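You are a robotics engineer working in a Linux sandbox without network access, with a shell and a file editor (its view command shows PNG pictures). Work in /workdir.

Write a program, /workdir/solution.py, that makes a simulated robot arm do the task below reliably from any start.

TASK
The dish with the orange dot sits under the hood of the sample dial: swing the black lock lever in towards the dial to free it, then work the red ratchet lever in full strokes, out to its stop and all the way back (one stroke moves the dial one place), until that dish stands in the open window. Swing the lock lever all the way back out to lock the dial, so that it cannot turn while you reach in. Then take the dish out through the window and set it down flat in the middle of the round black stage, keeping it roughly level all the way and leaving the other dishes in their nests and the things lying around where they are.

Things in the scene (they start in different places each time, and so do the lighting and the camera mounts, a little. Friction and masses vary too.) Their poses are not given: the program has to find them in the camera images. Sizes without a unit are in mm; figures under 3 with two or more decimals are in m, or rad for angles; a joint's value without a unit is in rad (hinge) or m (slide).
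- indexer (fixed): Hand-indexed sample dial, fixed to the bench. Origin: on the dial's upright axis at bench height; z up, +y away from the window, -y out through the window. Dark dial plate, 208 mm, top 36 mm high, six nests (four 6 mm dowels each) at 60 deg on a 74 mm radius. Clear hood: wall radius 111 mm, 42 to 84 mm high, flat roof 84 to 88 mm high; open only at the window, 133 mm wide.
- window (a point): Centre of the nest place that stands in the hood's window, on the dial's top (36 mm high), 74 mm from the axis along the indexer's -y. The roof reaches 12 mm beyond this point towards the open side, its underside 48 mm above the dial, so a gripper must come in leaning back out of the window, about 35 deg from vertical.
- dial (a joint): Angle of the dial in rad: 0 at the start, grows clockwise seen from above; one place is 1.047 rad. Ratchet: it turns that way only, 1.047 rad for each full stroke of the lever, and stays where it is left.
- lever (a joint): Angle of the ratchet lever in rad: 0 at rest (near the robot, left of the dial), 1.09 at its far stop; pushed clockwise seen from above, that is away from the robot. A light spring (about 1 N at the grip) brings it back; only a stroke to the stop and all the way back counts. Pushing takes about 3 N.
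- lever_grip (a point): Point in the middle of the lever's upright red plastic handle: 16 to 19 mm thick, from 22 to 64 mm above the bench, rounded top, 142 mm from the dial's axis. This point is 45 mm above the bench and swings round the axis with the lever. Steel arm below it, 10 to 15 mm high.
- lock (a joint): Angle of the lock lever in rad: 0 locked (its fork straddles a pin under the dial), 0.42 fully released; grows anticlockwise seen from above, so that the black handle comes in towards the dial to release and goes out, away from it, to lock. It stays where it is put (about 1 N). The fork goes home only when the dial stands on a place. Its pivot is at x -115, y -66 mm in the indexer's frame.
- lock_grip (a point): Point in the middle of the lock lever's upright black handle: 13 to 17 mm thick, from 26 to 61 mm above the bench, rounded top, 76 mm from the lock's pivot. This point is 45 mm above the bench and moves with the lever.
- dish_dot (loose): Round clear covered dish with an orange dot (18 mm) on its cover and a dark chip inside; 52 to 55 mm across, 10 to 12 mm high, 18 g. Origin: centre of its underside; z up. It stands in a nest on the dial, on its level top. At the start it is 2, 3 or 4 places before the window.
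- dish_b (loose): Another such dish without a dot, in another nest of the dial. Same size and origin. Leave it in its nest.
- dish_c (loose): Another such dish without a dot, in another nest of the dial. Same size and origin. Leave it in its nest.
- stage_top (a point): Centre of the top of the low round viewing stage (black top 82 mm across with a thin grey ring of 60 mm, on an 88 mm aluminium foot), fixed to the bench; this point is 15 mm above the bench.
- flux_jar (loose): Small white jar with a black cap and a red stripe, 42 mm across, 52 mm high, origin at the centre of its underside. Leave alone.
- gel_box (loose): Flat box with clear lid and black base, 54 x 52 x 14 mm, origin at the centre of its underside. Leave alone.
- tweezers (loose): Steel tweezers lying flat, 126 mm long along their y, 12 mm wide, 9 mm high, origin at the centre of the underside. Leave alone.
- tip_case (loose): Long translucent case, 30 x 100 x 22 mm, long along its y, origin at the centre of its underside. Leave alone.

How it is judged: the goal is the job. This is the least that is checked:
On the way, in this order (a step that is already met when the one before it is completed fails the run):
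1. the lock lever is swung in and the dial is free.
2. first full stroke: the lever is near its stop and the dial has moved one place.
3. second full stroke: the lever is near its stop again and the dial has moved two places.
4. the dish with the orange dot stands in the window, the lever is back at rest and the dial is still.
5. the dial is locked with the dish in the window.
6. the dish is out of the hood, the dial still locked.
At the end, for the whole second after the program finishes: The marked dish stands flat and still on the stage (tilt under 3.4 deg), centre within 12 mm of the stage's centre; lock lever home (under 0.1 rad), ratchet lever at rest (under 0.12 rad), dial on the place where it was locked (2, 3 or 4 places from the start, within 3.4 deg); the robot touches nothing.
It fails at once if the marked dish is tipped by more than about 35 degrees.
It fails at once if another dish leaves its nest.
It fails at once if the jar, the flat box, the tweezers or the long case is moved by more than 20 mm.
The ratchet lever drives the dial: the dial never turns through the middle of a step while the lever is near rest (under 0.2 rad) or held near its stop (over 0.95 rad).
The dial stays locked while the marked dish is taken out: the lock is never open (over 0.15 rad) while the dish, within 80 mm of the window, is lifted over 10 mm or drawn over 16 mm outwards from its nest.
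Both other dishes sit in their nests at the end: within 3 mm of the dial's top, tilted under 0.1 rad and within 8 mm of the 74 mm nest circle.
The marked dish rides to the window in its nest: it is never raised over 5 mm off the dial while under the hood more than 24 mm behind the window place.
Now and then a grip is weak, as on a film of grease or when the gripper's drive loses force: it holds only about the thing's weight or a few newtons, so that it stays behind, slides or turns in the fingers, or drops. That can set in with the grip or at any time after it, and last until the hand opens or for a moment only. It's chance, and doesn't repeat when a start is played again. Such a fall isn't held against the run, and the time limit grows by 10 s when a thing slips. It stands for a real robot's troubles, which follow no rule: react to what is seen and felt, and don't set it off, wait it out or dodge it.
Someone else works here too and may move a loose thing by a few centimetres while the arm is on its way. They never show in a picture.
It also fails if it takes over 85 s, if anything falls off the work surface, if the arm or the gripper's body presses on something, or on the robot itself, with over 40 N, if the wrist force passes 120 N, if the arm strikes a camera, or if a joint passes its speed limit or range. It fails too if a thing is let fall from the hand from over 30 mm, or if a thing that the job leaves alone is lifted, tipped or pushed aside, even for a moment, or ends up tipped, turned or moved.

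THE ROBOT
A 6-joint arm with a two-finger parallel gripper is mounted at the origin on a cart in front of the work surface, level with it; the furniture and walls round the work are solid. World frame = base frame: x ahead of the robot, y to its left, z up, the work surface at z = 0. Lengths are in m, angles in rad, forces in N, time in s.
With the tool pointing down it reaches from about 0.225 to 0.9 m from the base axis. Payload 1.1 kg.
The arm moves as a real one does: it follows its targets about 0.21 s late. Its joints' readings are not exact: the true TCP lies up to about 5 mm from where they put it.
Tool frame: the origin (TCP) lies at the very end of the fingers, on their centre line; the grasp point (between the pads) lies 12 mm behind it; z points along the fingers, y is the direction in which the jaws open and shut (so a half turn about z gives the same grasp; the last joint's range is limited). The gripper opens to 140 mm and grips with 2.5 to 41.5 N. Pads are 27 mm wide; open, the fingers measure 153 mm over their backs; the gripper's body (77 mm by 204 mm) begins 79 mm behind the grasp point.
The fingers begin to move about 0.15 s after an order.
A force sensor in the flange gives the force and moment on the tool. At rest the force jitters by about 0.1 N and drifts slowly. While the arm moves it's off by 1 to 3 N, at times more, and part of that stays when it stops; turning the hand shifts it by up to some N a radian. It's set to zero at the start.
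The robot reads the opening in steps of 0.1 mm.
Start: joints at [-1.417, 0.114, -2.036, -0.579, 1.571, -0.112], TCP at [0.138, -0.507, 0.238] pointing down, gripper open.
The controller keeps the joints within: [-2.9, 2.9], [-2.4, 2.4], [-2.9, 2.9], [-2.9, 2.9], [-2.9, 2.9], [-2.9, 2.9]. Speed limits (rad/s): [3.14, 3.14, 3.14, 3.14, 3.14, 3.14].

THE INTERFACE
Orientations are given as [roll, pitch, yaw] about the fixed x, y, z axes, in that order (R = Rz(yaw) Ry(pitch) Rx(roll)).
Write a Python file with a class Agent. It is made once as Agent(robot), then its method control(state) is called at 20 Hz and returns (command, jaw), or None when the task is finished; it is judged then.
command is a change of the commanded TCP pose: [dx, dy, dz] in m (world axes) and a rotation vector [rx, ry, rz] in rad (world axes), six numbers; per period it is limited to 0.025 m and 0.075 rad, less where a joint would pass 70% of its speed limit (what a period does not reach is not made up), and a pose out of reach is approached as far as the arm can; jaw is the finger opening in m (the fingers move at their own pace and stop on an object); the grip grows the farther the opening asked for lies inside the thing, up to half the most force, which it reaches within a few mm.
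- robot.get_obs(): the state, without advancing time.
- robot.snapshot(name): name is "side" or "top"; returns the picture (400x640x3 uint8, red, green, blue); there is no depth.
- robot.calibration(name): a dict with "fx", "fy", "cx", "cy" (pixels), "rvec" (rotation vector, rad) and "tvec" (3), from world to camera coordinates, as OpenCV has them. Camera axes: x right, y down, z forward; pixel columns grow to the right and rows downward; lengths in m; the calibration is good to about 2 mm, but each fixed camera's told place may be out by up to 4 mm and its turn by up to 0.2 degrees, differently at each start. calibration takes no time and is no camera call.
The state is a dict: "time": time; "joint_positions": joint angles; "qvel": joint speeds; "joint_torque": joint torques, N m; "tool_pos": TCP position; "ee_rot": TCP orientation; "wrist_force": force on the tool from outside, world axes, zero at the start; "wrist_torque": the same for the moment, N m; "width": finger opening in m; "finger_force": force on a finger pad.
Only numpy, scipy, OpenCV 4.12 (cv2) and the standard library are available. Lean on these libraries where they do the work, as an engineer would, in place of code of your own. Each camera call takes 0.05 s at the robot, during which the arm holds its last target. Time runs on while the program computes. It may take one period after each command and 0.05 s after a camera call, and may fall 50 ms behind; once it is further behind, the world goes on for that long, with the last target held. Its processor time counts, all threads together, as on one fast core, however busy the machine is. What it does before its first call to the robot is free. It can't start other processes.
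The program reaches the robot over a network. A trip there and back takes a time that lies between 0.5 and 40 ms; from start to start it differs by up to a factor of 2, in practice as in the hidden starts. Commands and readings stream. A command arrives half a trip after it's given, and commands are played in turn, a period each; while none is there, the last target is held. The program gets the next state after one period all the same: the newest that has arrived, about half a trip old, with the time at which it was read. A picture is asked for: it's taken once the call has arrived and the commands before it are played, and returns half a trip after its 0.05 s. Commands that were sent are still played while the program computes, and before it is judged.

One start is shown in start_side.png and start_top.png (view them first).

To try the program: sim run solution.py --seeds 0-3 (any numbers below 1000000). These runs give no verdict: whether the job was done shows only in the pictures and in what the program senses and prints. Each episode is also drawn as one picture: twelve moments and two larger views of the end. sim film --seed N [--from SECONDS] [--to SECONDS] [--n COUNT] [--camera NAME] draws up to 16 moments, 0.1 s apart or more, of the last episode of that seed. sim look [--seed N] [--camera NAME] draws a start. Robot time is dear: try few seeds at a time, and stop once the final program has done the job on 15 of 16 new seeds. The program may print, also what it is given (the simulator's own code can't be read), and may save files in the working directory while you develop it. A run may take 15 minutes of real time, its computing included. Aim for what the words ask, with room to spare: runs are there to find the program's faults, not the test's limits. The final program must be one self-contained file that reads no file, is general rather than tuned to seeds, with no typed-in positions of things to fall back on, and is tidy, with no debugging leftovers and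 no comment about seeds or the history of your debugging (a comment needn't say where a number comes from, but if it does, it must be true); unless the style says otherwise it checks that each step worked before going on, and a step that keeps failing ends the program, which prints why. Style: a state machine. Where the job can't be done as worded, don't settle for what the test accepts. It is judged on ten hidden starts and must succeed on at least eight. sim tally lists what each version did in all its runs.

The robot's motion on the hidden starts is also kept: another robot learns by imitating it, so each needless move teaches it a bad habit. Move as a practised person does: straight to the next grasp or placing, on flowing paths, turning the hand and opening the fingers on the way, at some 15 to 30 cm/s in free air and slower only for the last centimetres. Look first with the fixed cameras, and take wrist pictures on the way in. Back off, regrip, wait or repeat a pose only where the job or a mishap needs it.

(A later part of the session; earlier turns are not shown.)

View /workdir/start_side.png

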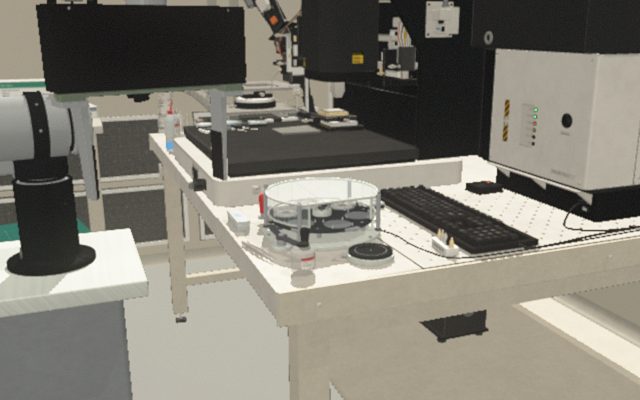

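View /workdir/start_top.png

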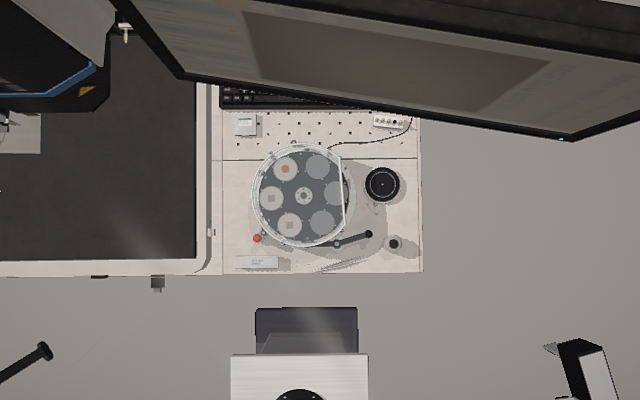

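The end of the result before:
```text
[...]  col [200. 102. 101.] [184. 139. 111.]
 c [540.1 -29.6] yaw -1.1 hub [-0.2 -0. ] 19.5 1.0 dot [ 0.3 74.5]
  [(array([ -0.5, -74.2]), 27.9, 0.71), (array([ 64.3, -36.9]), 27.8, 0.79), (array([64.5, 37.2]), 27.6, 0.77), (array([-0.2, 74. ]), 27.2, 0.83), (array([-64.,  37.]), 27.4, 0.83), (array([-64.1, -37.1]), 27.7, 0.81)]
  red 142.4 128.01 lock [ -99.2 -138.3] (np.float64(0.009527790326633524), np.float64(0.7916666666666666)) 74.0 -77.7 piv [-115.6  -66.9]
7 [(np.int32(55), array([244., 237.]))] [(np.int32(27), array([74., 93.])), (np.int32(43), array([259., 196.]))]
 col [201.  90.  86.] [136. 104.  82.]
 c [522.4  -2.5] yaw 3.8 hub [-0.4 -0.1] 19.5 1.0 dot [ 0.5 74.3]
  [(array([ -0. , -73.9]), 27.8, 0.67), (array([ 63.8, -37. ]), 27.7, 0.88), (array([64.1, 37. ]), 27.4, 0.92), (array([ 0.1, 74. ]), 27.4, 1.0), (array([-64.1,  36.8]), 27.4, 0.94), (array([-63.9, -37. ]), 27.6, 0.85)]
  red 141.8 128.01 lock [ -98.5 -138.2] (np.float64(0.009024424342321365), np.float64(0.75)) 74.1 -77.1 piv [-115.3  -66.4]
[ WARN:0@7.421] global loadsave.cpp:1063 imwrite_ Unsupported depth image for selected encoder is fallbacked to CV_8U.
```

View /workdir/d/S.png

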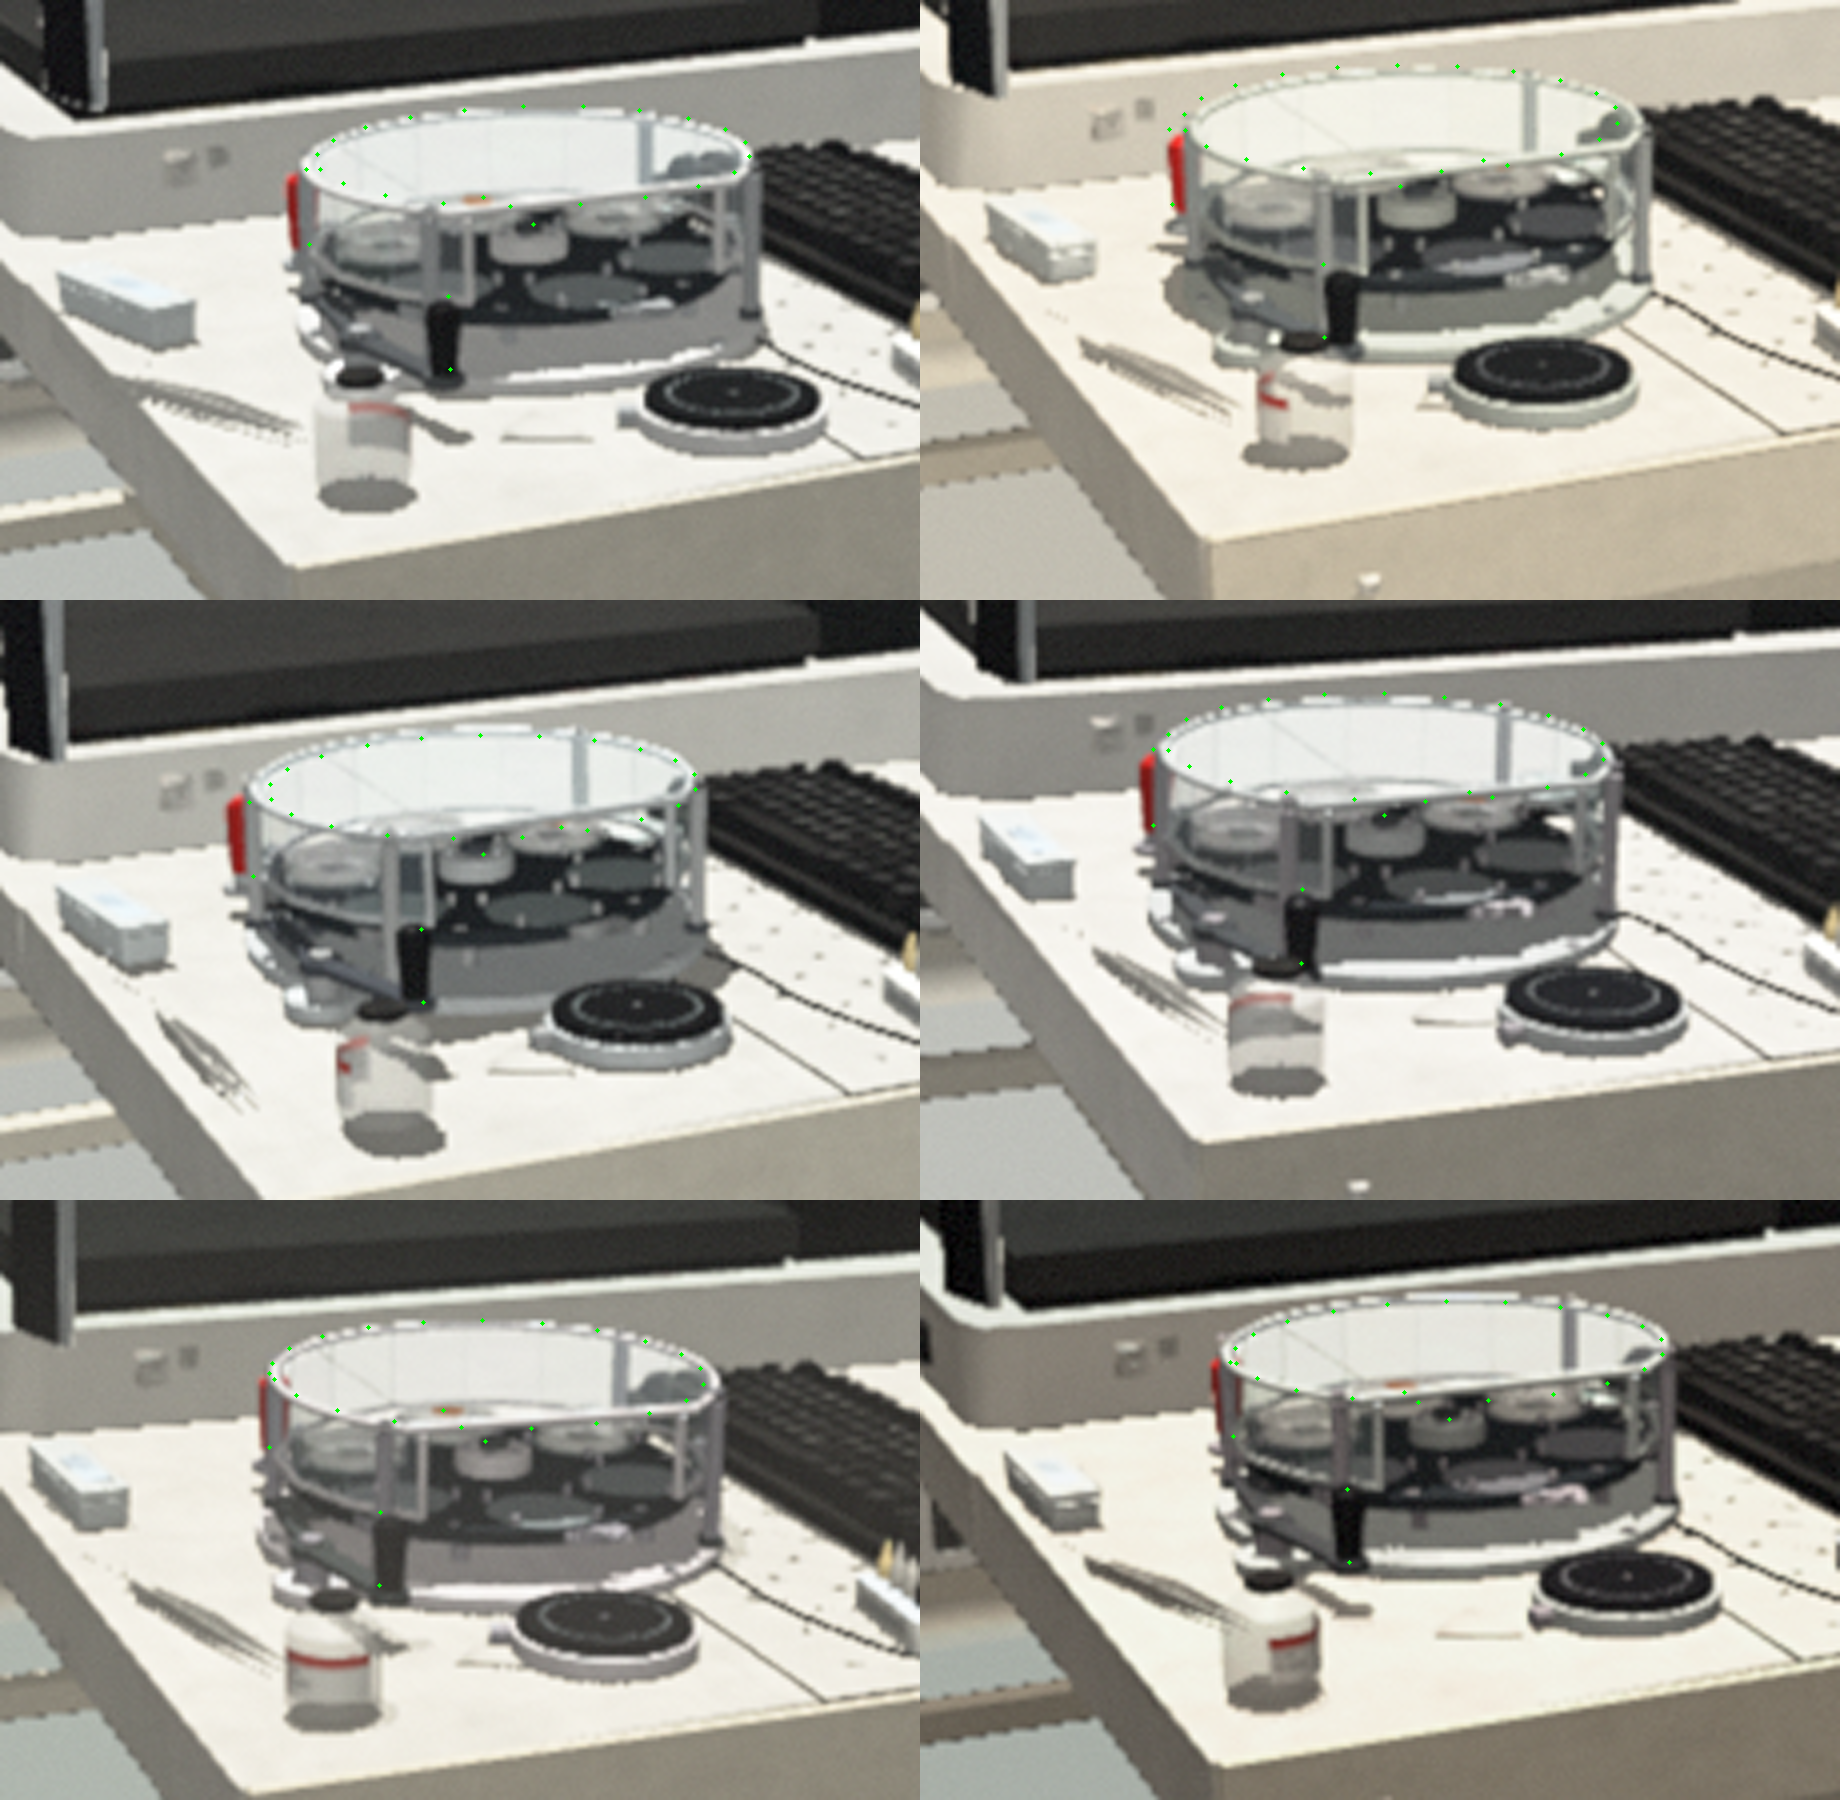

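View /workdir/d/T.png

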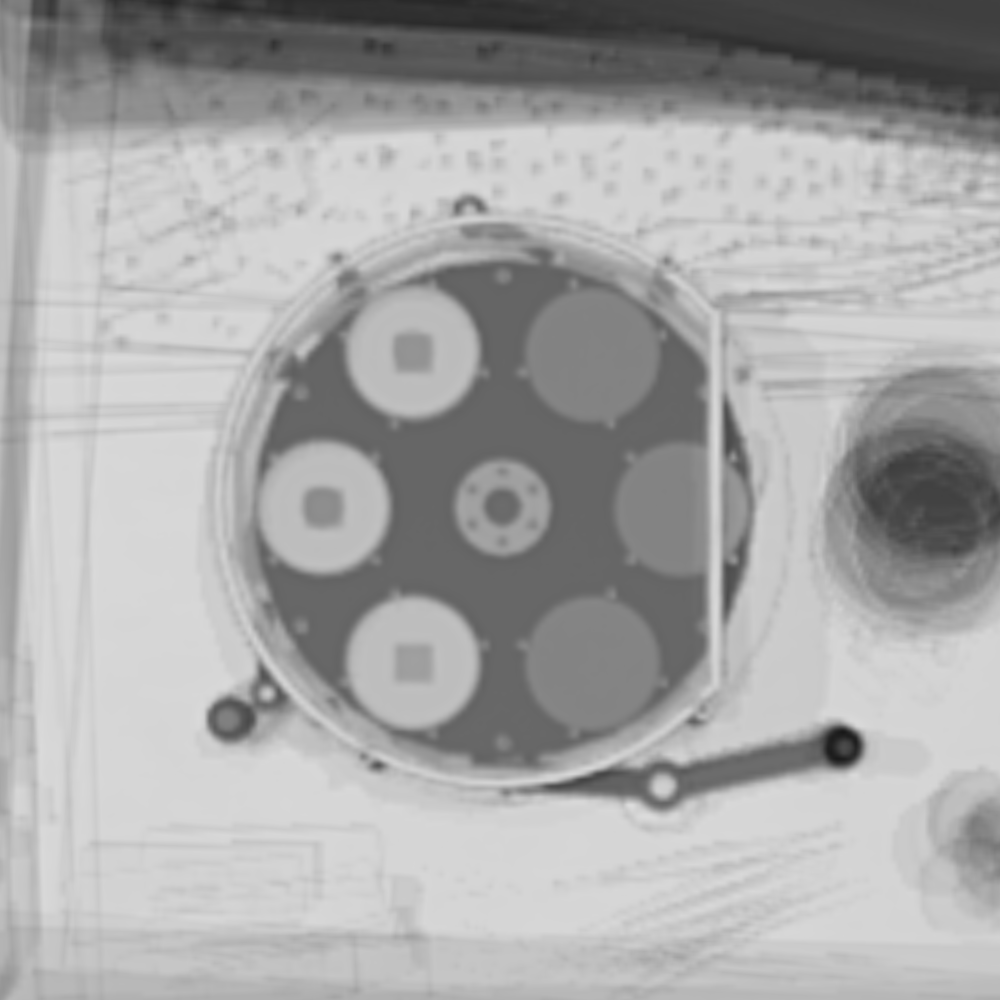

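```bash
cd /workdir; cat > probe.py <<'E'
import numpy as np, cv2, pickle
from scipy.spatial.transform import Rotation as Ro
U=lambda a:np.array([np.cos(a),np.sin(a),0])
def hand(a,lean=0): return Ro.from_euler('z',a)*Ro.from_euler('x',lean)*Ro.from_euler('xyz',[np.pi,0,-np.pi/2])
class Agent:
    def __init__(s, robot): s.r=robot;s.g=None;s.log=[];s.pics={};s.jaw=.14;s.tag=''
    def control(s, st):
        s.st=st
        if s.g is None: s.p=st['tool_pos'].copy();s.R=Ro.from_euler('xyz',st['ee_rot']);s.g=s.run()
        s.log.append((s.tag,s.p.copy(),s.jaw,st))
        try: p,R=next(s.g)
        except StopIteration:
            pickle.dump((s.log,s.pics),open('d/probe.pkl','wb'));return None
        c=np.r_[p-s.p,(R*s.R.inv()).as_rotvec()];s.p=p;s.R=R
        return c,s.jaw
    def go(s,p,R,T):
        p0,R0=s.p,s.R;n=int(T*20);rv=(R*R0.inv()).as_rotvec()
        for i in range(1,n+1):
            u=i/n;u=u*u*(3-2*u);yield p0+(np.array(p)-p0)*u,Ro.from_rotvec(rv*u)*R0
    def wait(s,T):
        for i in range(int(T*20)): yield s.p,s.R
    def pic(s,n): s.pics[n]=({k:(s.r.snapshot(k),s.r.calibration(k)) for k in('top','side')},s.st)
    def run(s):
        Z=np.array([0,0,1.]);c=np.array([.5598,-.027,0]);y=np.radians(-1.7);W=lambda x,yy,z:c+x*U(y)+yy*U(y+np.pi/2)+z*Z
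        s.tag='show';s.jaw=.045
        yield from s.go([.22,-.5,.2],hand(1.3),1.8);yield from s.wait(.6);s.pic('broad')
        pv=W(-.115,-.066,0);a0=y+np.radians(-77.3);H=lambda a,z:pv+.076*U(a0+a)+z*Z
        s.tag='over';yield from s.go(H(0,.085),hand(a0+np.pi/2),2.2);yield from s.wait(.6);s.pic('over')
        s.tag='down';yield from s.go(H(0,.04),s.R,.8);yield from s.wait(.4)
        s.tag='close';s.jaw=.012;yield from s.wait(1.2);s.pic('grip')
        s.tag='swing';f0=s.st['wrist_force']*0
        for a in list(np.linspace(0,.3,15))+list(np.arange(.31,.62,.01)):
            yield H(a,.04),hand(a0+a+np.pi/2)
            if a>.3 and (s.st['wrist_force']-f0)@U(a0+a+np.pi/2)<-8: break
        s.tag='hold';yield from s.wait(.6);s.pic('stop')
        s.tag='open';s.jaw=.04;yield from s.wait(.6)
        s.tag='up';yield from s.go(s.p+Z*.05,s.R,.7)
        s.tag='lean';s.jaw=.08;yield from s.go(W(0,-.15,.07),hand(y,np.radians(45)),1.5);yield from s.wait(.5);s.pic('lean')
        s.tag='in';yield from s.go(W(0,-.083,.056),s.R,1.2);yield from s.wait(.5);f0=s.st['wrist_force']
        s.tag='touch'
        for i in range(40):
            yield s.p-Z*.0005,s.R
            if (s.st['wrist_force']-f0)[2]>3:break
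        s.tag='hold';yield from s.wait(.6);s.pic('touch')
        s.tag='up';yield from s.go(s.p+Z*.006,s.R,.5);yield from s.wait(.4);f0=s.st['wrist_force']
        s.tag='roof'
        for i in range(60):
            yield s.p+U(y+np.pi/2)*.0006,s.R
            if np.linalg.norm(s.st['wrist_force']-f0)>3.5:break
        s.tag='hold';yield from s.wait(.5);s.pic('roof')
E
sim run probe.py --seeds 0; ls pics; cat > an.py <<'E'
import pickle,numpy as np,cv2
np.set_printoptions(precision=1,suppress=True,linewidth=200)
L,P=pickle.load(open('d/probe.pkl','rb'))
for i,(t,p,j,s) in enumerate(L):
    if t in('show','over','lean','in','up') and i%4: continue
    if t in('roof','down') and i%2: continue
    print('%.2f'%s['time'],t,p*1e3,(s['tool_pos']-p)*1e3,s['wrist_force'],'%.1f %.1f'%(s['width']*1e3,s['finger_force']))
print(P['roof'][1])
cv2.imwrite('d/S.png',np.vstack([np.hstack([P[k][0][c][0][...,::-1] for k in ks]) for ks in(['broad','over','grip'],['stop','lean','roof']) for c in('side','top')]))
E
python3 an.py
```

View /workdir/d/S.png

```text
seed 0: ran (21.27 s)
  peaks (forces smoothed over 0.04 s; joint_speed as a share of its limit): {'wrist_N': 23.21, 'joint_speed': 0.42}
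seed 0 drawn, picture: /workdir/pics/film_9_0.png
1 run
film_9_0.png
0.00  [ 137.8 -505.8  237.7] [0. 0. 0.] [0. 0. 0.] 139.7 0.0
0.20 show [ 140.6 -505.6  236.4] [-2.8 -0.2  1.3] [-0.8  0.1 -0.2] 134.9 0.0
0.40 show [ 148.2 -505.1  233. ] [-7.  -1.   4.3] [-1.1  0.   0.5] 94.6 0.0
0.60 show [ 159.1 -504.3  227.9] [-10.3  -1.9   6.2] [-2.1 -0.1 -0.2] 51.8 0.0
0.80 show [ 172.1 -503.4  222. ] [-12.5  -2.3   7.5] [-3.3  0.5 -0.3] 45.1 0.0
1.00 show [ 185.7 -502.4  215.7] [-13.4  -2.4   7.9] [-4.2  0.2 -0.7] 45.1 0.0
1.20 show [ 198.7 -501.5  209.8] [-13.   -2.1   7.5] [-4.8  0.2 -0.5] 45.1 0.0
1.40 show [ 209.6 -500.7  204.8] [-11.4  -1.3   5.9] [-6.8  0.1 -0.7] 45.1 0.0
1.60 show [ 217.2 -500.2  201.3] [-8.3 -0.9  4.2] [-7.6 -1.  -0.3] 45.1 0.0
1.80 show [ 220. -500.  200.] [-3.8 -0.5  2.1] [-8.4 -2.4 -0.3] 45.1 0.0
2.00 show [ 220. -500.  200.] [-0.7 -0.6  1. ] [-8.4 -2.4 -0.4] 45.1 0.0
2.20 show [ 220. -500.  200.] [-0.1 -0.7  0.9] [-8.9 -2.3 -0.7] 45.1 0.0
2.40 show [ 220. -500.  200.] [ 0.  -0.8  0.8] [-8.9 -2.2 -0.8] 45.1 0.0
2.70 over [ 225.5 -492.2  197.3] [-4.6 -8.4  3.6] [-9.  -2.6 -0.7] 45.1 0.0
2.90 over [ 240.7 -470.7  190. ] [-13.2 -20.4   7. ] [-8.1 -3.4  0.1] 45.1 0.0
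3.10 over [ 263.3 -438.7  179. ] [-20.6 -31.3  10.9] [-7.5 -1.8  0.3] 45.1 0.0
3.30 over [ 291.3 -399.1  165.4] [-25.9 -39.4  13.7] [-7.4 -2.3 -0.8] 45.1 0.0
3.50 over [ 322.6 -354.9  150.3] [-29.  -44.6  15.5] [-5.7 -0.7 -0.9] 45.1 0.0
3.70 over [ 354.8 -309.2  134.7] [-30.2 -46.9  17.1] [-5.1 -1.2  0.2] 45.1 0.0
3.90 over [ 386.1 -265.1  119.6] [-29.4 -45.9  16.7] [-3.7 -0.7 -1.3] 45.1 0.0
4.10 over [ 414.1 -225.5  106. ] [-26.7 -41.8  15.4] [-2.3 -0.8 -0.2] 45.1 0.0
4.30 over [ 436.7 -193.4   95. ] [-22.1 -34.5  12.8] [-0.9 -0.2 -0.2] 45.1 0.0
4.50 over [ 451.9 -172.    87.7] [-16.3 -23.5   8.6] [-0.4 -0.1 -0.7] 45.1 0.0
4.70 over [ 457.4 -164.2   85. ] [ -7.3 -10.2   4. ] [-0.  -0.3  0.3] 44.9 0.0
4.90 over [ 457.4 -164.2   85. ] [-1.5 -2.1  1.3] [ 0.3 -0.1 -0.3] 44.9 0.0
5.10 over [ 457.4 -164.2   85. ] [-0.2 -1.1  1. ] [-0.1 -0.3 -0.4] 44.9 0.0
5.30 over [ 457.4 -164.2   85. ] [-0.  -1.   0.8] [ 0.1 -0.3 -0.3] 44.9 0.0
5.51 down [ 457.4 -164.2   83.1] [ 0.1 -0.8  2.7] [-0.1 -0.5 -0. ] 44.9 0.0
5.61 down [ 457.4 -164.2   78. ] [ 0.5 -1.   7.2] [-0.1 -0.   0.2] 44.9 0.0
5.71 down [ 457.4 -164.2   70.8] [ 1.3 -1.3 12.2] [ 0.8 -0.9  0.4] 44.9 0.0
5.81 down [ 457.4 -164.2   62.5] [ 1.2 -1.3 15.3] [0.6 0.4 0.2] 44.9 0.0
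5.91 down [ 457.4 -164.2   54.2] [ 0.7 -1.  16.2] [ 0.6 -0.5  0.4] 44.9 0.0
6.01 down [ 457.4 -164.2   47. ] [ 0.3 -0.8 15.4] [0.5 0.7 0.1] 44.9 0.0
6.11 down [ 457.4 -164.2   41.9] [ 0.1 -0.8 12.8] [ 0.4  0.3 -0. ] 44.9 0.0
6.21 down [ 457.4 -164.2   40. ] [-0.  -0.7  8.2] [ 0.4 -0.6 -0. ] 44.9 0.0
6.31 down [ 457.4 -164.2   40. ] [-0.1 -0.6  3.8] [ 0.   0.  -0.3] 44.9 0.0
6.41 down [ 457.4 -164.2   40. ] [ 0.  -0.7  2. ] [0.6 0.  0.1] 44.9 0.0
6.51 down [ 457.4 -164.2   40. ] [ 0.2 -0.8  1.5] [ 0.1 -0.1  0.3] 44.9 0.0
6.61 down [ 457.4 -164.2   40. ] [ 0.3 -0.8  1.3] [0.4 0.2 0.1] 44.9 0.0
6.66 close [ 457.4 -164.2   40. ] [ 0.3 -0.8  1.2] [0.5 0.3 0.4] 44.9 0.0
6.71 close [ 457.4 -164.2   40. ] [ 0.3 -0.8  1.1] [0.4 0.3 0.2] 44.9 0.0
6.76 close [ 457.4 -164.2   40. ] [ 0.3 -0.8  1.1] [0.3 0.2 0.3] 44.9 0.0
6.81 close [ 457.4 -164.2   40. ] [ 0.2 -0.8  1. ] [0.4 0.1 0.1] 40.3 0.0
6.86 close [ 457.4 -164.2   40. ] [ 0.2 -0.8  0.9] [0.1 0.3 0.1] 31.5 0.0
6.91 close [ 457.4 -164.2   40. ] [-0.  -1.   0.9] [-0.6 -0.5  0.5] 21.3 0.4
6.96 close [ 457.4 -164.2   40. ] [-0.  -1.   0.8] [-0.3 -0.4  0.7] 15.8 20.9
7.01 close [ 457.4 -164.2   40. ] [-0.  -1.   0.8] [-0.5 -0.6  1. ] 15.7 20.7
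7.06 close [ 457.4 -164.2   40. ] [-0.  -1.   0.8] [-0.4 -0.4  0.9] 15.7 20.7
7.11 close [ 457.4 -164.2   40. ] [-0.  -1.   0.8] [-0.6 -0.4  1. ] 15.7 20.7
7.16 close [ 457.4 -164.2   40. ] [-0.  -1.   0.8] [-0.6 -0.5  1.3] 15.7 20.7
7.21 close [ 457.4 -164.2   40. ] [-0.  -1.   0.8] [-0.7 -0.8  1.3] 15.7 20.7
7.26 close [ 457.4 -164.2   40. ] [ 0.  -1.   0.8] [-0.8 -0.9  1.2] 15.7 20.8
7.31 close [ 457.4 -164.2   40. ] [ 0.  -0.9  0.8] [-0.4 -1.   1.1] 15.7 20.7
7.36 close [ 457.4 -164.2   40. ] [ 0.1 -0.9  0.8] [-0.5 -1.2  1.2] 15.7 20.7
7.41 close [ 457.4 -164.2   40. ] [ 0.1 -0.9  0.8] [-0.7 -1.3  1.3] 15.7 20.7
7.46 close [ 457.4 -164.2   40. ] [ 0.1 -0.9  0.8] [-0.7 -1.4  1.3] 15.7 20.8
7.51 close [ 457.4 -164.2   40. ] [ 0.1 -0.9  0.8] [-0.6 -1.3  1.1] 15.7 20.8
7.56 close [ 457.4 -164.2   40. ] [ 0.1 -0.9  0.8] [-0.4 -1.6  1.2] 15.7 20.7
7.61 close [ 457.4 -164.2   40. ] [ 0.1 -0.9  0.8] [-0.4 -1.6  1.2] 15.7 20.8
7.66 close [ 457.4 -164.2   40. ] [ 0.1 -0.9  0.8] [-0.4 -1.5  1.2] 15.7 20.8
7.71 close [ 457.4 -164.2   40. ] [ 0.1 -0.9  0.8] [-0.5 -1.7  1.2] 15.7 20.7
7.76 close [ 457.4 -164.2   40. ] [ 0.1 -0.9  0.8] [-0.3 -1.7  1.1] 15.7 20.7
7.81 close [ 457.4 -164.2   40. ] [ 0.1 -0.9  0.8] [-0.3 -1.9  1. ] 15.7 20.7
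7.96 swing [ 457.4 -164.2   40. ] [ 0.2 -0.9  0.8] [-0.3 -2.   1.1] 15.7 20.7
8.01 swing [ 459.  -163.8   40. ] [-1.4 -1.2  0.8] [-0.3 -2.1  1.3] 15.7 20.8
8.06 swing [ 460.6 -163.5   40. ] [-3.  -1.6  0.8] [ 0.1 -2.   1.5] 15.7 20.7
8.11 swing [ 462.2 -163.1   40. ] [-4.2 -1.9  0.8] [-0.2 -1.6  1.1] 15.7 20.8
8.16 swing [ 463.7 -162.6   40. ] [-5.  -2.1  0.8] [-0.8 -1.7  1. ] 15.7 20.8
8.21 swing [ 465.3 -162.2   40. ] [-5.4 -2.2  0.8] [-1.7 -1.1  2.2] 15.7 20.8
8.26 swing [ 466.8 -161.7   40. ] [-5.6 -2.3  0.8] [-0.9 -1.3  1.8] 15.7 20.7
8.31 swing [ 468.4 -161.2   40. ] [-5.8 -2.4  0.8] [-2.1 -1.   2.2] 15.7 20.7
8.36 swing [ 469.9 -160.6   40. ] [-5.9 -2.4  0.7] [-2.1 -1.6  2.2] 15.7 20.7
8.41 swing [ 471.4 -160.    40. ] [-5.9 -2.5  0.7] [-2.6 -0.3  2.5] 15.7 20.8
8.46 swing [ 472.9 -159.4   40. ] [-5.9 -2.5  0.7] [-2.7  0.   2.8] 15.7 20.8
8.51 swing [ 474.4 -158.7   40. ] [-5.9 -2.6  0.7] [-2.8  1.3  2.7] 15.7 20.7
8.56 swing [ 475.9 -158.    40. ] [-5.9 -2.6  0.7] [-3.4  0.5  3.3] 15.7 20.7
8.61 swing [ 477.3 -157.3   40. ] [-5.9 -2.6  0.7] [-3.7  0.   2.7] 15.7 20.7
8.66 swing [ 478.8 -156.5   40. ] [-5.9 -2.7  0.7] [-4.2  0.1  3.2] 15.7 20.8
8.71 swing [ 479.5 -156.2   40. ] [-5.1 -2.2  0.6] [-4.3  0.8  4.5] 15.7 20.7
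8.76 swing [ 480.1 -155.8   40. ] [-4.4 -1.9  0.6] [-3.8  1.9  4.1] 15.7 20.8
8.81 swing [ 480.8 -155.4   40. ] [-3.8 -1.5  0.6] [-5.   2.   4.4] 15.7 20.7
8.86 swing [ 481.4 -155.1   40. ] [-3.5 -1.3  0.6] [-5.9  2.4  4.9] 15.7 20.8
8.91 swing [ 482.1 -154.7   40. ] [-3.2 -1.2  0.6] [-6.1  2.3  5.7] 15.7 20.7
8.96 swing [ 482.7 -154.3   40. ] [-3.1 -1.1  0.6] [-6.7  2.1  5.8] 15.7 20.7
9.01 swing [ 483.4 -153.9   40. ] [-3.1 -1.1  0.5] [-9.   1.7  7.5] 15.7 20.7
9.06 swing [ 484.  -153.5   40. ] [-3.6 -1.5  0.4] [-12.8   1.   10.7] 15.7 20.8
9.11 hold [ 484.  -153.5   40. ] [-3.5 -1.4  0.3] [-14.9   0.4  12.4] 15.7 20.8
9.16 hold [ 484.  -153.5   40. ] [-3.5 -1.4  0.3] [-16.1   0.6  14.1] 15.7 20.8
9.21 hold [ 484.  -153.5   40. ] [-3.5 -1.4  0.2] [-17.9  -0.1  15.2] 15.7 20.8
9.26 hold [ 484.  -153.5   40. ] [-3.5 -1.4  0.2] [-18.7   0.1  16.4] 15.7 20.8
9.31 hold [ 484.  -153.5   40. ] [-3.4 -1.4  0.2] [-18.3  -0.8  15.5] 15.7 20.8
9.36 hold [ 484.  -153.5   40. ] [-3.4 -1.4  0.1] [-18.7  -0.   16.1] 15.7 20.8
9.41 hold [ 484.  -153.5   40. ] [-3.4 -1.4  0.1] [-19.2  -0.1  16.5] 15.7 20.8
9.46 hold [ 484.  -153.5   40. ] [-3.4 -1.4  0.1] [-19.3  -0.2  16.5] 15.7 20.8
9.51 hold [ 484.  -153.5   40. ] [-3.4 -1.4  0.1] [-19.2  -0.2  16.2] 15.7 20.8
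9.56 hold [ 484.  -153.5   40. ] [-3.4 -1.4  0.1] [-19.1  -0.2  16.4] 15.7 20.7
9.61 hold [ 484.  -153.5   40. ] [-3.4 -1.4  0.1] [-19.2  -0.4  16.4] 15.7 20.7
9.66 hold [ 484.  -153.5   40. ] [-3.4 -1.4  0.1] [-19.3  -0.5  16.4] 15.7 20.7
9.81 open [ 484.  -153.5   40. ] [-3.4 -1.4  0.1] [-19.4  -0.5  16.5] 15.7 20.7
9.86 open [ 484.  -153.5   40. ] [-3.4 -1.4  0.1] [-19.6  -0.4  16.4] 15.7 20.8
9.91 open [ 484.  -153.5   40. ] [-3.4 -1.4  0.1] [-19.5  -0.5  16.5] 15.7 20.7
9.96 open [ 484.  -153.5   40. ] [-2.2 -0.6  0.1] [-3.4  0.   0.1] 20.4 0.0
10.01 open [ 484.  -153.5   40. ] [-0.9 -0.3  0.2] [-3.4 -0.2 -0.5] 29.2 0.0
10.06 open [ 484.  -153.5   40. ] [-0.2 -0.3  0.3] [-3.   0.6 -0.2] 36.1 0.0
10.11 open [ 484.  -153.5   40. ] [ 0.  -0.2  0.3] [-3.4  0.4 -0.1] 38.7 0.0
10.16 open [ 484.  -153.5   40. ] [ 0.1 -0.1  0.3] [-3.1  0.6 -0.1] 39.6 0.0
10.21 open [ 484.  -153.5   40. ] [ 0.1 -0.1  0.3] [-3.2  0.4 -0.3] 39.9 0.0
10.26 open [ 484.  -153.5   40. ] [ 0.1 -0.2  0.4] [-3.3  0.3 -0.2] 39.9 0.0
10.31 open [ 484.  -153.5   40. ] [ 0.2 -0.2  0.4] [-3.1  0.  -0.3] 40.0 0.0
10.36 open [ 484.  -153.5   40. ] [ 0.2 -0.2  0.4] [-3.1  0.  -0.1] 40.0 0.0
10.41 up [ 484.  -153.5   40.7] [ 0.2 -0.3 -0.3] [-3.3  0.3 -0.1] 40.0 0.0
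10.61 up [ 484.  -153.5   54.6] [ -0.2  -0.1 -12.3] [-2.8 -0.2 -0.7] 40.0 0.0
10.81 up [ 484.  -153.5   75.4] [  0.2  -0.4 -18.6] [-3.3 -0.4 -0.4] 40.0 0.0
11.01 up [ 484.  -153.5   89.3] [  0.8  -0.6 -12.8] [-2.8 -0.  -0.6] 40.0 0.0
11.21 lean [ 486.  -154.1   89.4] [-1.2  0.1 -1.3] [-3.3  0.7 -0.8] 40.0 0.0
11.41 lean [ 493.9 -156.7   87.2] [-6.7  2.1  2.3] [-2.7 -0.  -0.7] 73.4 0.0
11.61 lean [ 505.8 -160.6   83.9] [-10.8   3.4   3.9] [-3.2  0.3  1.2] 79.9 0.0
11.81 lean [ 519.7 -165.2   80. ] [-13.1   4.1   4.4] [-2.   0.1  2.2] 80.1 0.0
12.01 lean [ 533.6 -169.8   76.1] [-13.5   4.2   4.4] [-0.7 -0.8  2.5] 80.1 0.0
12.21 lean [ 545.5 -173.7   72.8] [-12.    3.6   3.9] [ 0.5 -1.4  4.8] 80.1 0.0
12.41 lean [ 553.4 -176.3   70.6] [-8.5  2.1  2.9] [ 0.7 -1.1  4.3] 80.1 0.0
12.61 lean [ 555.4 -176.9   70. ] [-3.1 -0.   1.3] [ 1.7 -1.7  5.5] 80.1 0.0
12.81 lean [ 555.4 -176.9   70. ] [-0.5 -0.6  0.9] [ 2.4 -1.6  5.6] 80.1 0.0
13.01 lean [ 555.4 -176.9   70. ] [ 0.1 -0.5  1. ] [ 2.4 -2.7  5.9] 80.1 0.0
13.32 in [ 555.4 -174.1   69.4] [ 0.1 -3.5  1.4] [ 2.2 -2.8  5.9] 80.1 0.0
13.52 in [ 555.8 -163.2   67.1] [ -0.  -11.7   2.6] [ 1.6 -2.1  6.1] 80.1 0.0
13.72 in [ 556.2 -147.6   63.9] [ -0.4 -15.6   3.3] [ 2.2 -2.5  5.3] 80.1 0.0
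13.92 in [ 556.7 -131.2   60.4] [ -0.3 -16.6   3.9] [ 1.4 -3.5  5.5] 80.1 0.0
14.12 in [ 557.1 -117.5   57.6] [ -0.2 -14.4   3.5] [ 2.3 -2.8  6. ] 80.1 0.0
14.32 in [ 557.3 -110.3   56.1] [-0.1 -8.6  2.3] [ 1.9 -2.5  6. ] 80.1 0.0
14.52 in [ 557.3 -110.    56. ] [ 0.  -2.4  1.1] [ 2.1 -2.6  5.9] 80.1 0.0
14.72 in [ 557.3 -110.    56. ] [ 0.2 -1.2  0.8] [ 2.1 -3.   5.5] 80.1 0.0
14.92 touch [ 557.3 -110.    55.5] [ 0.1 -1.   1.3] [ 2.3 -3.1  5.4] 80.1 0.0
14.97 touch [ 557.3 -110.    55. ] [ 0.2 -0.9  1.8] [ 2.1 -3.   5.6] 80.1 0.0
15.02 touch [ 557.3 -110.    54.5] [ 0.2 -0.9  2.3] [ 2.  -3.   5.4] 80.1 0.0
15.07 touch [ 557.3 -110.    54. ] [ 0.3 -0.9  2.8] [ 2.  -2.8  5.5] 80.1 0.0
15.12 touch [ 557.3 -110.    53.5] [ 0.4 -1.   3.2] [ 2.  -2.9  5.7] 80.1 0.0
15.17 touch [ 557.3 -110.    53. ] [ 0.5 -1.   3.5] [ 1.6 -2.8  5.8] 80.1 0.0
15.22 touch [ 557.3 -110.    52.5] [ 0.4 -1.   3.4] [ 2.1 -2.9  5.9] 80.1 0.0
15.27 touch [ 557.3 -110.    52. ] [ 0.3 -0.9  3.3] [ 2.1 -2.9  5.9] 80.1 0.0
15.32 touch [ 557.3 -110.    51.5] [ 0.3 -0.9  3.2] [ 2.1 -3.   5.8] 80.1 0.0
15.37 touch [ 557.3 -110.    51. ] [ 0.2 -0.8  3. ] [ 2.2 -2.8  5.5] 80.1 0.0
15.42 touch [ 557.3 -110.    50.5] [ 0.2 -0.8  2.9] [ 1.7 -2.9  5.9] 80.1 0.0
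15.47 touch [ 557.3 -110.    50. ] [ 0.1 -0.8  2.8] [ 1.9 -2.7  5.6] 80.1 0.0
15.52 touch [ 557.3 -110.    49.5] [ 0.1 -0.8  2.8] [ 1.6 -3.   5.9] 80.1 0.0
15.57 touch [ 557.3 -110.    49. ] [ 0.1 -0.8  2.8] [ 2.3 -2.9  5.7] 80.1 0.0
15.62 touch [ 557.3 -110.    48.5] [ 0.1 -0.8  2.8] [ 2.8 -2.8  6.1] 80.1 0.0
15.67 touch [ 557.3 -110.    48. ] [ 0.1 -0.8  2.7] [ 2.8 -2.6  5.5] 80.1 0.0
15.72 touch [ 557.3 -110.    47.5] [ 0.1 -0.8  2.7] [ 2.9 -2.2  6. ] 80.1 0.0
15.77 touch [ 557.3 -110.    47. ] [ 0.1 -0.7  2.7] [ 2.7 -2.4  5.9] 80.1 0.0
15.82 touch [ 557.3 -110.    46.5] [ 0.1 -0.7  2.7] [ 2.4 -2.3  5.8] 80.1 0.0
15.87 touch [ 557.3 -110.    46. ] [ 0.1 -0.8  2.7] [ 2.1 -2.   5.8] 80.1 0.0
15.92 touch [ 557.3 -110.    45.5] [ 0.1 -0.7  2.7] [ 2.2 -2.   5.7] 80.1 0.0
15.97 touch [ 557.3 -110.    45. ] [ 0.1 -0.8  2.7] [ 2.3 -1.8  5.7] 80.1 0.0
16.02 touch [ 557.3 -110.    44.5] [ 0.1 -0.8  2.7] [ 2.  -2.1  5.9] 80.1 0.0
16.07 touch [ 557.3 -110.    44. ] [ 0.1 -0.7  2.7] [ 2.3 -2.3  5.8] 80.1 0.0
16.12 touch [ 557.3 -110.    43.5] [ 0.1 -0.8  2.7] [ 2.2 -2.1  6. ] 80.1 0.0
16.17 touch [ 557.3 -110.    43. ] [ 0.1 -0.8  2.7] [ 2.1 -2.3  5.9] 80.1 0.0
16.22 touch [ 557.3 -110.    42.5] [ 0.1 -0.7  2.7] [ 2.1 -2.3  6.1] 80.1 0.0
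16.27 touch [ 557.3 -110.    42. ] [ 0.1 -0.7  2.7] [ 2.1 -2.6  6.3] 80.1 0.0
16.32 touch [ 557.3 -110.    41.5] [ 0.1 -0.8  2.7] [ 1.8 -2.3  6.2] 80.1 0.0
16.37 touch [ 557.3 -110.    41. ] [ 0.1 -0.7  2.7] [ 1.5 -2.7  7. ] 80.1 0.4
16.42 touch [ 557.3 -110.    40.5] [ 0.3 -0.7  2.9] [ 0.4 -2.9  9.7] 80.1 1.9
16.47 hold [ 557.3 -110.    40.5] [ 0.5 -0.8  2.8] [ 0.1 -2.8 12. ] 80.1 3.0
16.52 hold [ 557.3 -110.    40.5] [ 0.7 -0.8  2.6] [ 0.  -2.8 13.9] 80.1 3.9
16.57 hold [ 557.3 -110.    40.5] [ 0.8 -0.9  2.6] [ 0.1 -3.  14.8] 80.1 4.4
16.62 hold [ 557.3 -110.    40.5] [ 0.9 -1.   2.5] [-0.1 -3.4 15.3] 80.1 4.7
16.67 hold [ 557.3 -110.    40.5] [ 1.  -1.   2.5] [ 0.3 -3.8 15. ] 80.1 4.6
16.72 hold [ 557.3 -110.    40.5] [ 1.1 -1.1  2.4] [ 0.2 -3.7 15.4] 80.1 4.8
16.77 hold [ 557.3 -110.    40.5] [ 1.1 -1.1  2.4] [ 0.1 -4.1 15.4] 80.1 4.8
16.82 hold [ 557.3 -110.    40.5] [ 1.1 -1.1  2.4] [ 0.4 -3.9 15.3] 80.1 4.9
16.87 hold [ 557.3 -110.    40.5] [ 1.1 -1.1  2.4] [ 0.3 -3.9 15.4] 80.1 4.9
16.92 hold [ 557.3 -110.    40.5] [ 1.2 -1.1  2.4] [ 0.2 -4.  15.6] 80.1 4.9
16.97 hold [ 557.3 -110.    40.5] [ 1.2 -1.1  2.4] [ 0.2 -4.1 15.4] 80.1 4.9
17.02 hold [ 557.3 -110.    40.5] [ 1.2 -1.1  2.4] [ 0.4 -3.9 15.5] 80.1 4.9
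17.22 up [ 557.3 -110.    41.1] [ 1.2 -1.1  1.8] [ 0.3 -4.  15.5] 80.1 4.9
17.42 up [ 557.3 -110.    44.4] [ 1.1 -1.1 -1.4] [ 1.1 -4.  12.3] 80.1 3.5
17.62 up [ 557.3 -110.    46.5] [-0.1 -0.6 -2.3] [ 1.9 -2.4  4.7] 80.1 0.0
17.82 up [ 557.3 -110.    46.5] [-0.2 -0.5 -0.2] [ 1.7 -2.1  5.5] 80.1 0.0
18.02 up [ 557.3 -110.    46.5] [-0.2 -0.5  0.3] [ 1.9 -2.1  5.2] 80.1 0.0
18.12 roof [ 557.4 -108.8   46.5] [-0.3 -1.7  0.4] [ 2.3 -2.1  5.4] 80.1 0.0
18.22 roof [ 557.4 -107.6   46.5] [-0.2 -2.6  0.6] [ 1.9 -2.6  5.3] 80.1 0.0
18.32 roof [ 557.4 -106.4   46.5] [ 0.2 -3.1  0.8] [ 2.2 -2.9  5.4] 80.1 0.0
18.42 roof [ 557.5 -105.2   46.5] [ 0.3 -3.2  0.9] [ 1.9 -2.9  5.6] 80.1 0.0
18.52 roof [ 557.5 -104.    46.5] [ 0.1 -3.2  0.8] [ 2.2 -3.   5.9] 80.1 0.0
18.62 roof [ 557.6 -102.8   46.5] [ 0.1 -3.1  0.8] [ 1.9 -2.6  5.7] 80.1 0.0
18.72 roof [ 557.6 -101.6   46.5] [ 0.1 -3.1  0.8] [ 1.9 -2.7  5.6] 80.1 0.0
18.82 roof [ 557.6 -100.4   46.5] [ 0.1 -3.1  0.7] [ 2.  -2.2  5.5] 80.1 0.0
18.92 roof [557.7 -99.2  46.5] [ 0.1 -3.1  0.7] [ 2.6 -3.   5.6] 80.1 0.0
19.02 roof [557.7 -98.   46.5] [ 0.  -3.1  0.7] [ 2.4 -3.4  5.4] 80.1 0.0
19.12 roof [557.7 -96.8  46.5] [ 0.  -3.1  0.7] [ 2.4 -2.7  6. ] 80.1 0.0
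19.22 roof [557.8 -95.6  46.5] [ 0.  -3.1  0.7] [ 2.2 -2.3  5.9] 80.1 0.0
19.32 roof [557.8 -94.4  46.5] [ 0.1 -3.5  0.7] [ 1.8 -5.3  4.8] 80.1 1.2
19.42 hold [557.8 -93.8  46.5] [ 0.1 -3.9  0.7] [ 1.3 -8.6  4.3] 80.1 2.5
19.47 hold [557.8 -93.8  46.5] [ 0.1 -3.9  0.7] [ 1.1 -9.7  4. ] 80.1 3.0
19.52 hold [557.8 -93.8  46.5] [ 0.1 -3.8  0.7] [  1.3 -10.2   4.1] 80.1 3.2
19.57 hold [557.8 -93.8  46.5] [ 0.2 -3.8  0.7] [  1.5 -10.6   4. ] 80.1 3.4
19.62 hold [557.8 -93.8  46.5] [ 0.2 -3.8  0.7] [  1.5 -10.5   3.9] 80.1 3.5
19.67 hold [557.8 -93.8  46.5] [ 0.2 -3.8  0.7] [  1.3 -10.4   3.8] 80.1 3.5
19.72 hold [557.8 -93.8  46.5] [ 0.2 -3.8  0.7] [  1.3 -10.6   4.1] 80.1 3.5
19.77 hold [557.8 -93.8  46.5] [ 0.2 -3.8  0.7] [  1.5 -10.7   3.9] 80.1 3.5
19.82 hold [557.8 -93.8  46.5] [ 0.2 -3.8  0.7] [  1.4 -10.8   4. ] 80.1 3.5
19.87 hold [557.8 -93.8  46.5] [ 0.2 -3.8  0.7] [  1.5 -10.9   4. ] 80.1 3.5
{'time': 19.8667, 'joint_positions': array([-0.5,  0.6, -1.9, -0.5,  2.2,  0.9]), 'qvel': array([-0., -0., -0., -0., -0., -0.]), 'joint_torque': array([  6.1, -22.7,   4.7,  -1.4,   1.6,   0.2]), 'tool_pos': array([ 0.6, -0.1,  0. ]), 'ee_rot': array([-3.1,  0.8, -1.6]), 'wrist_force': array([  1.5, -10.9,   4. ]), 'wrist_torque': array([-1.6, -0. ,  0.1]), 'finger_force': 3.5454242800551583, 'width': 0.080064}
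```

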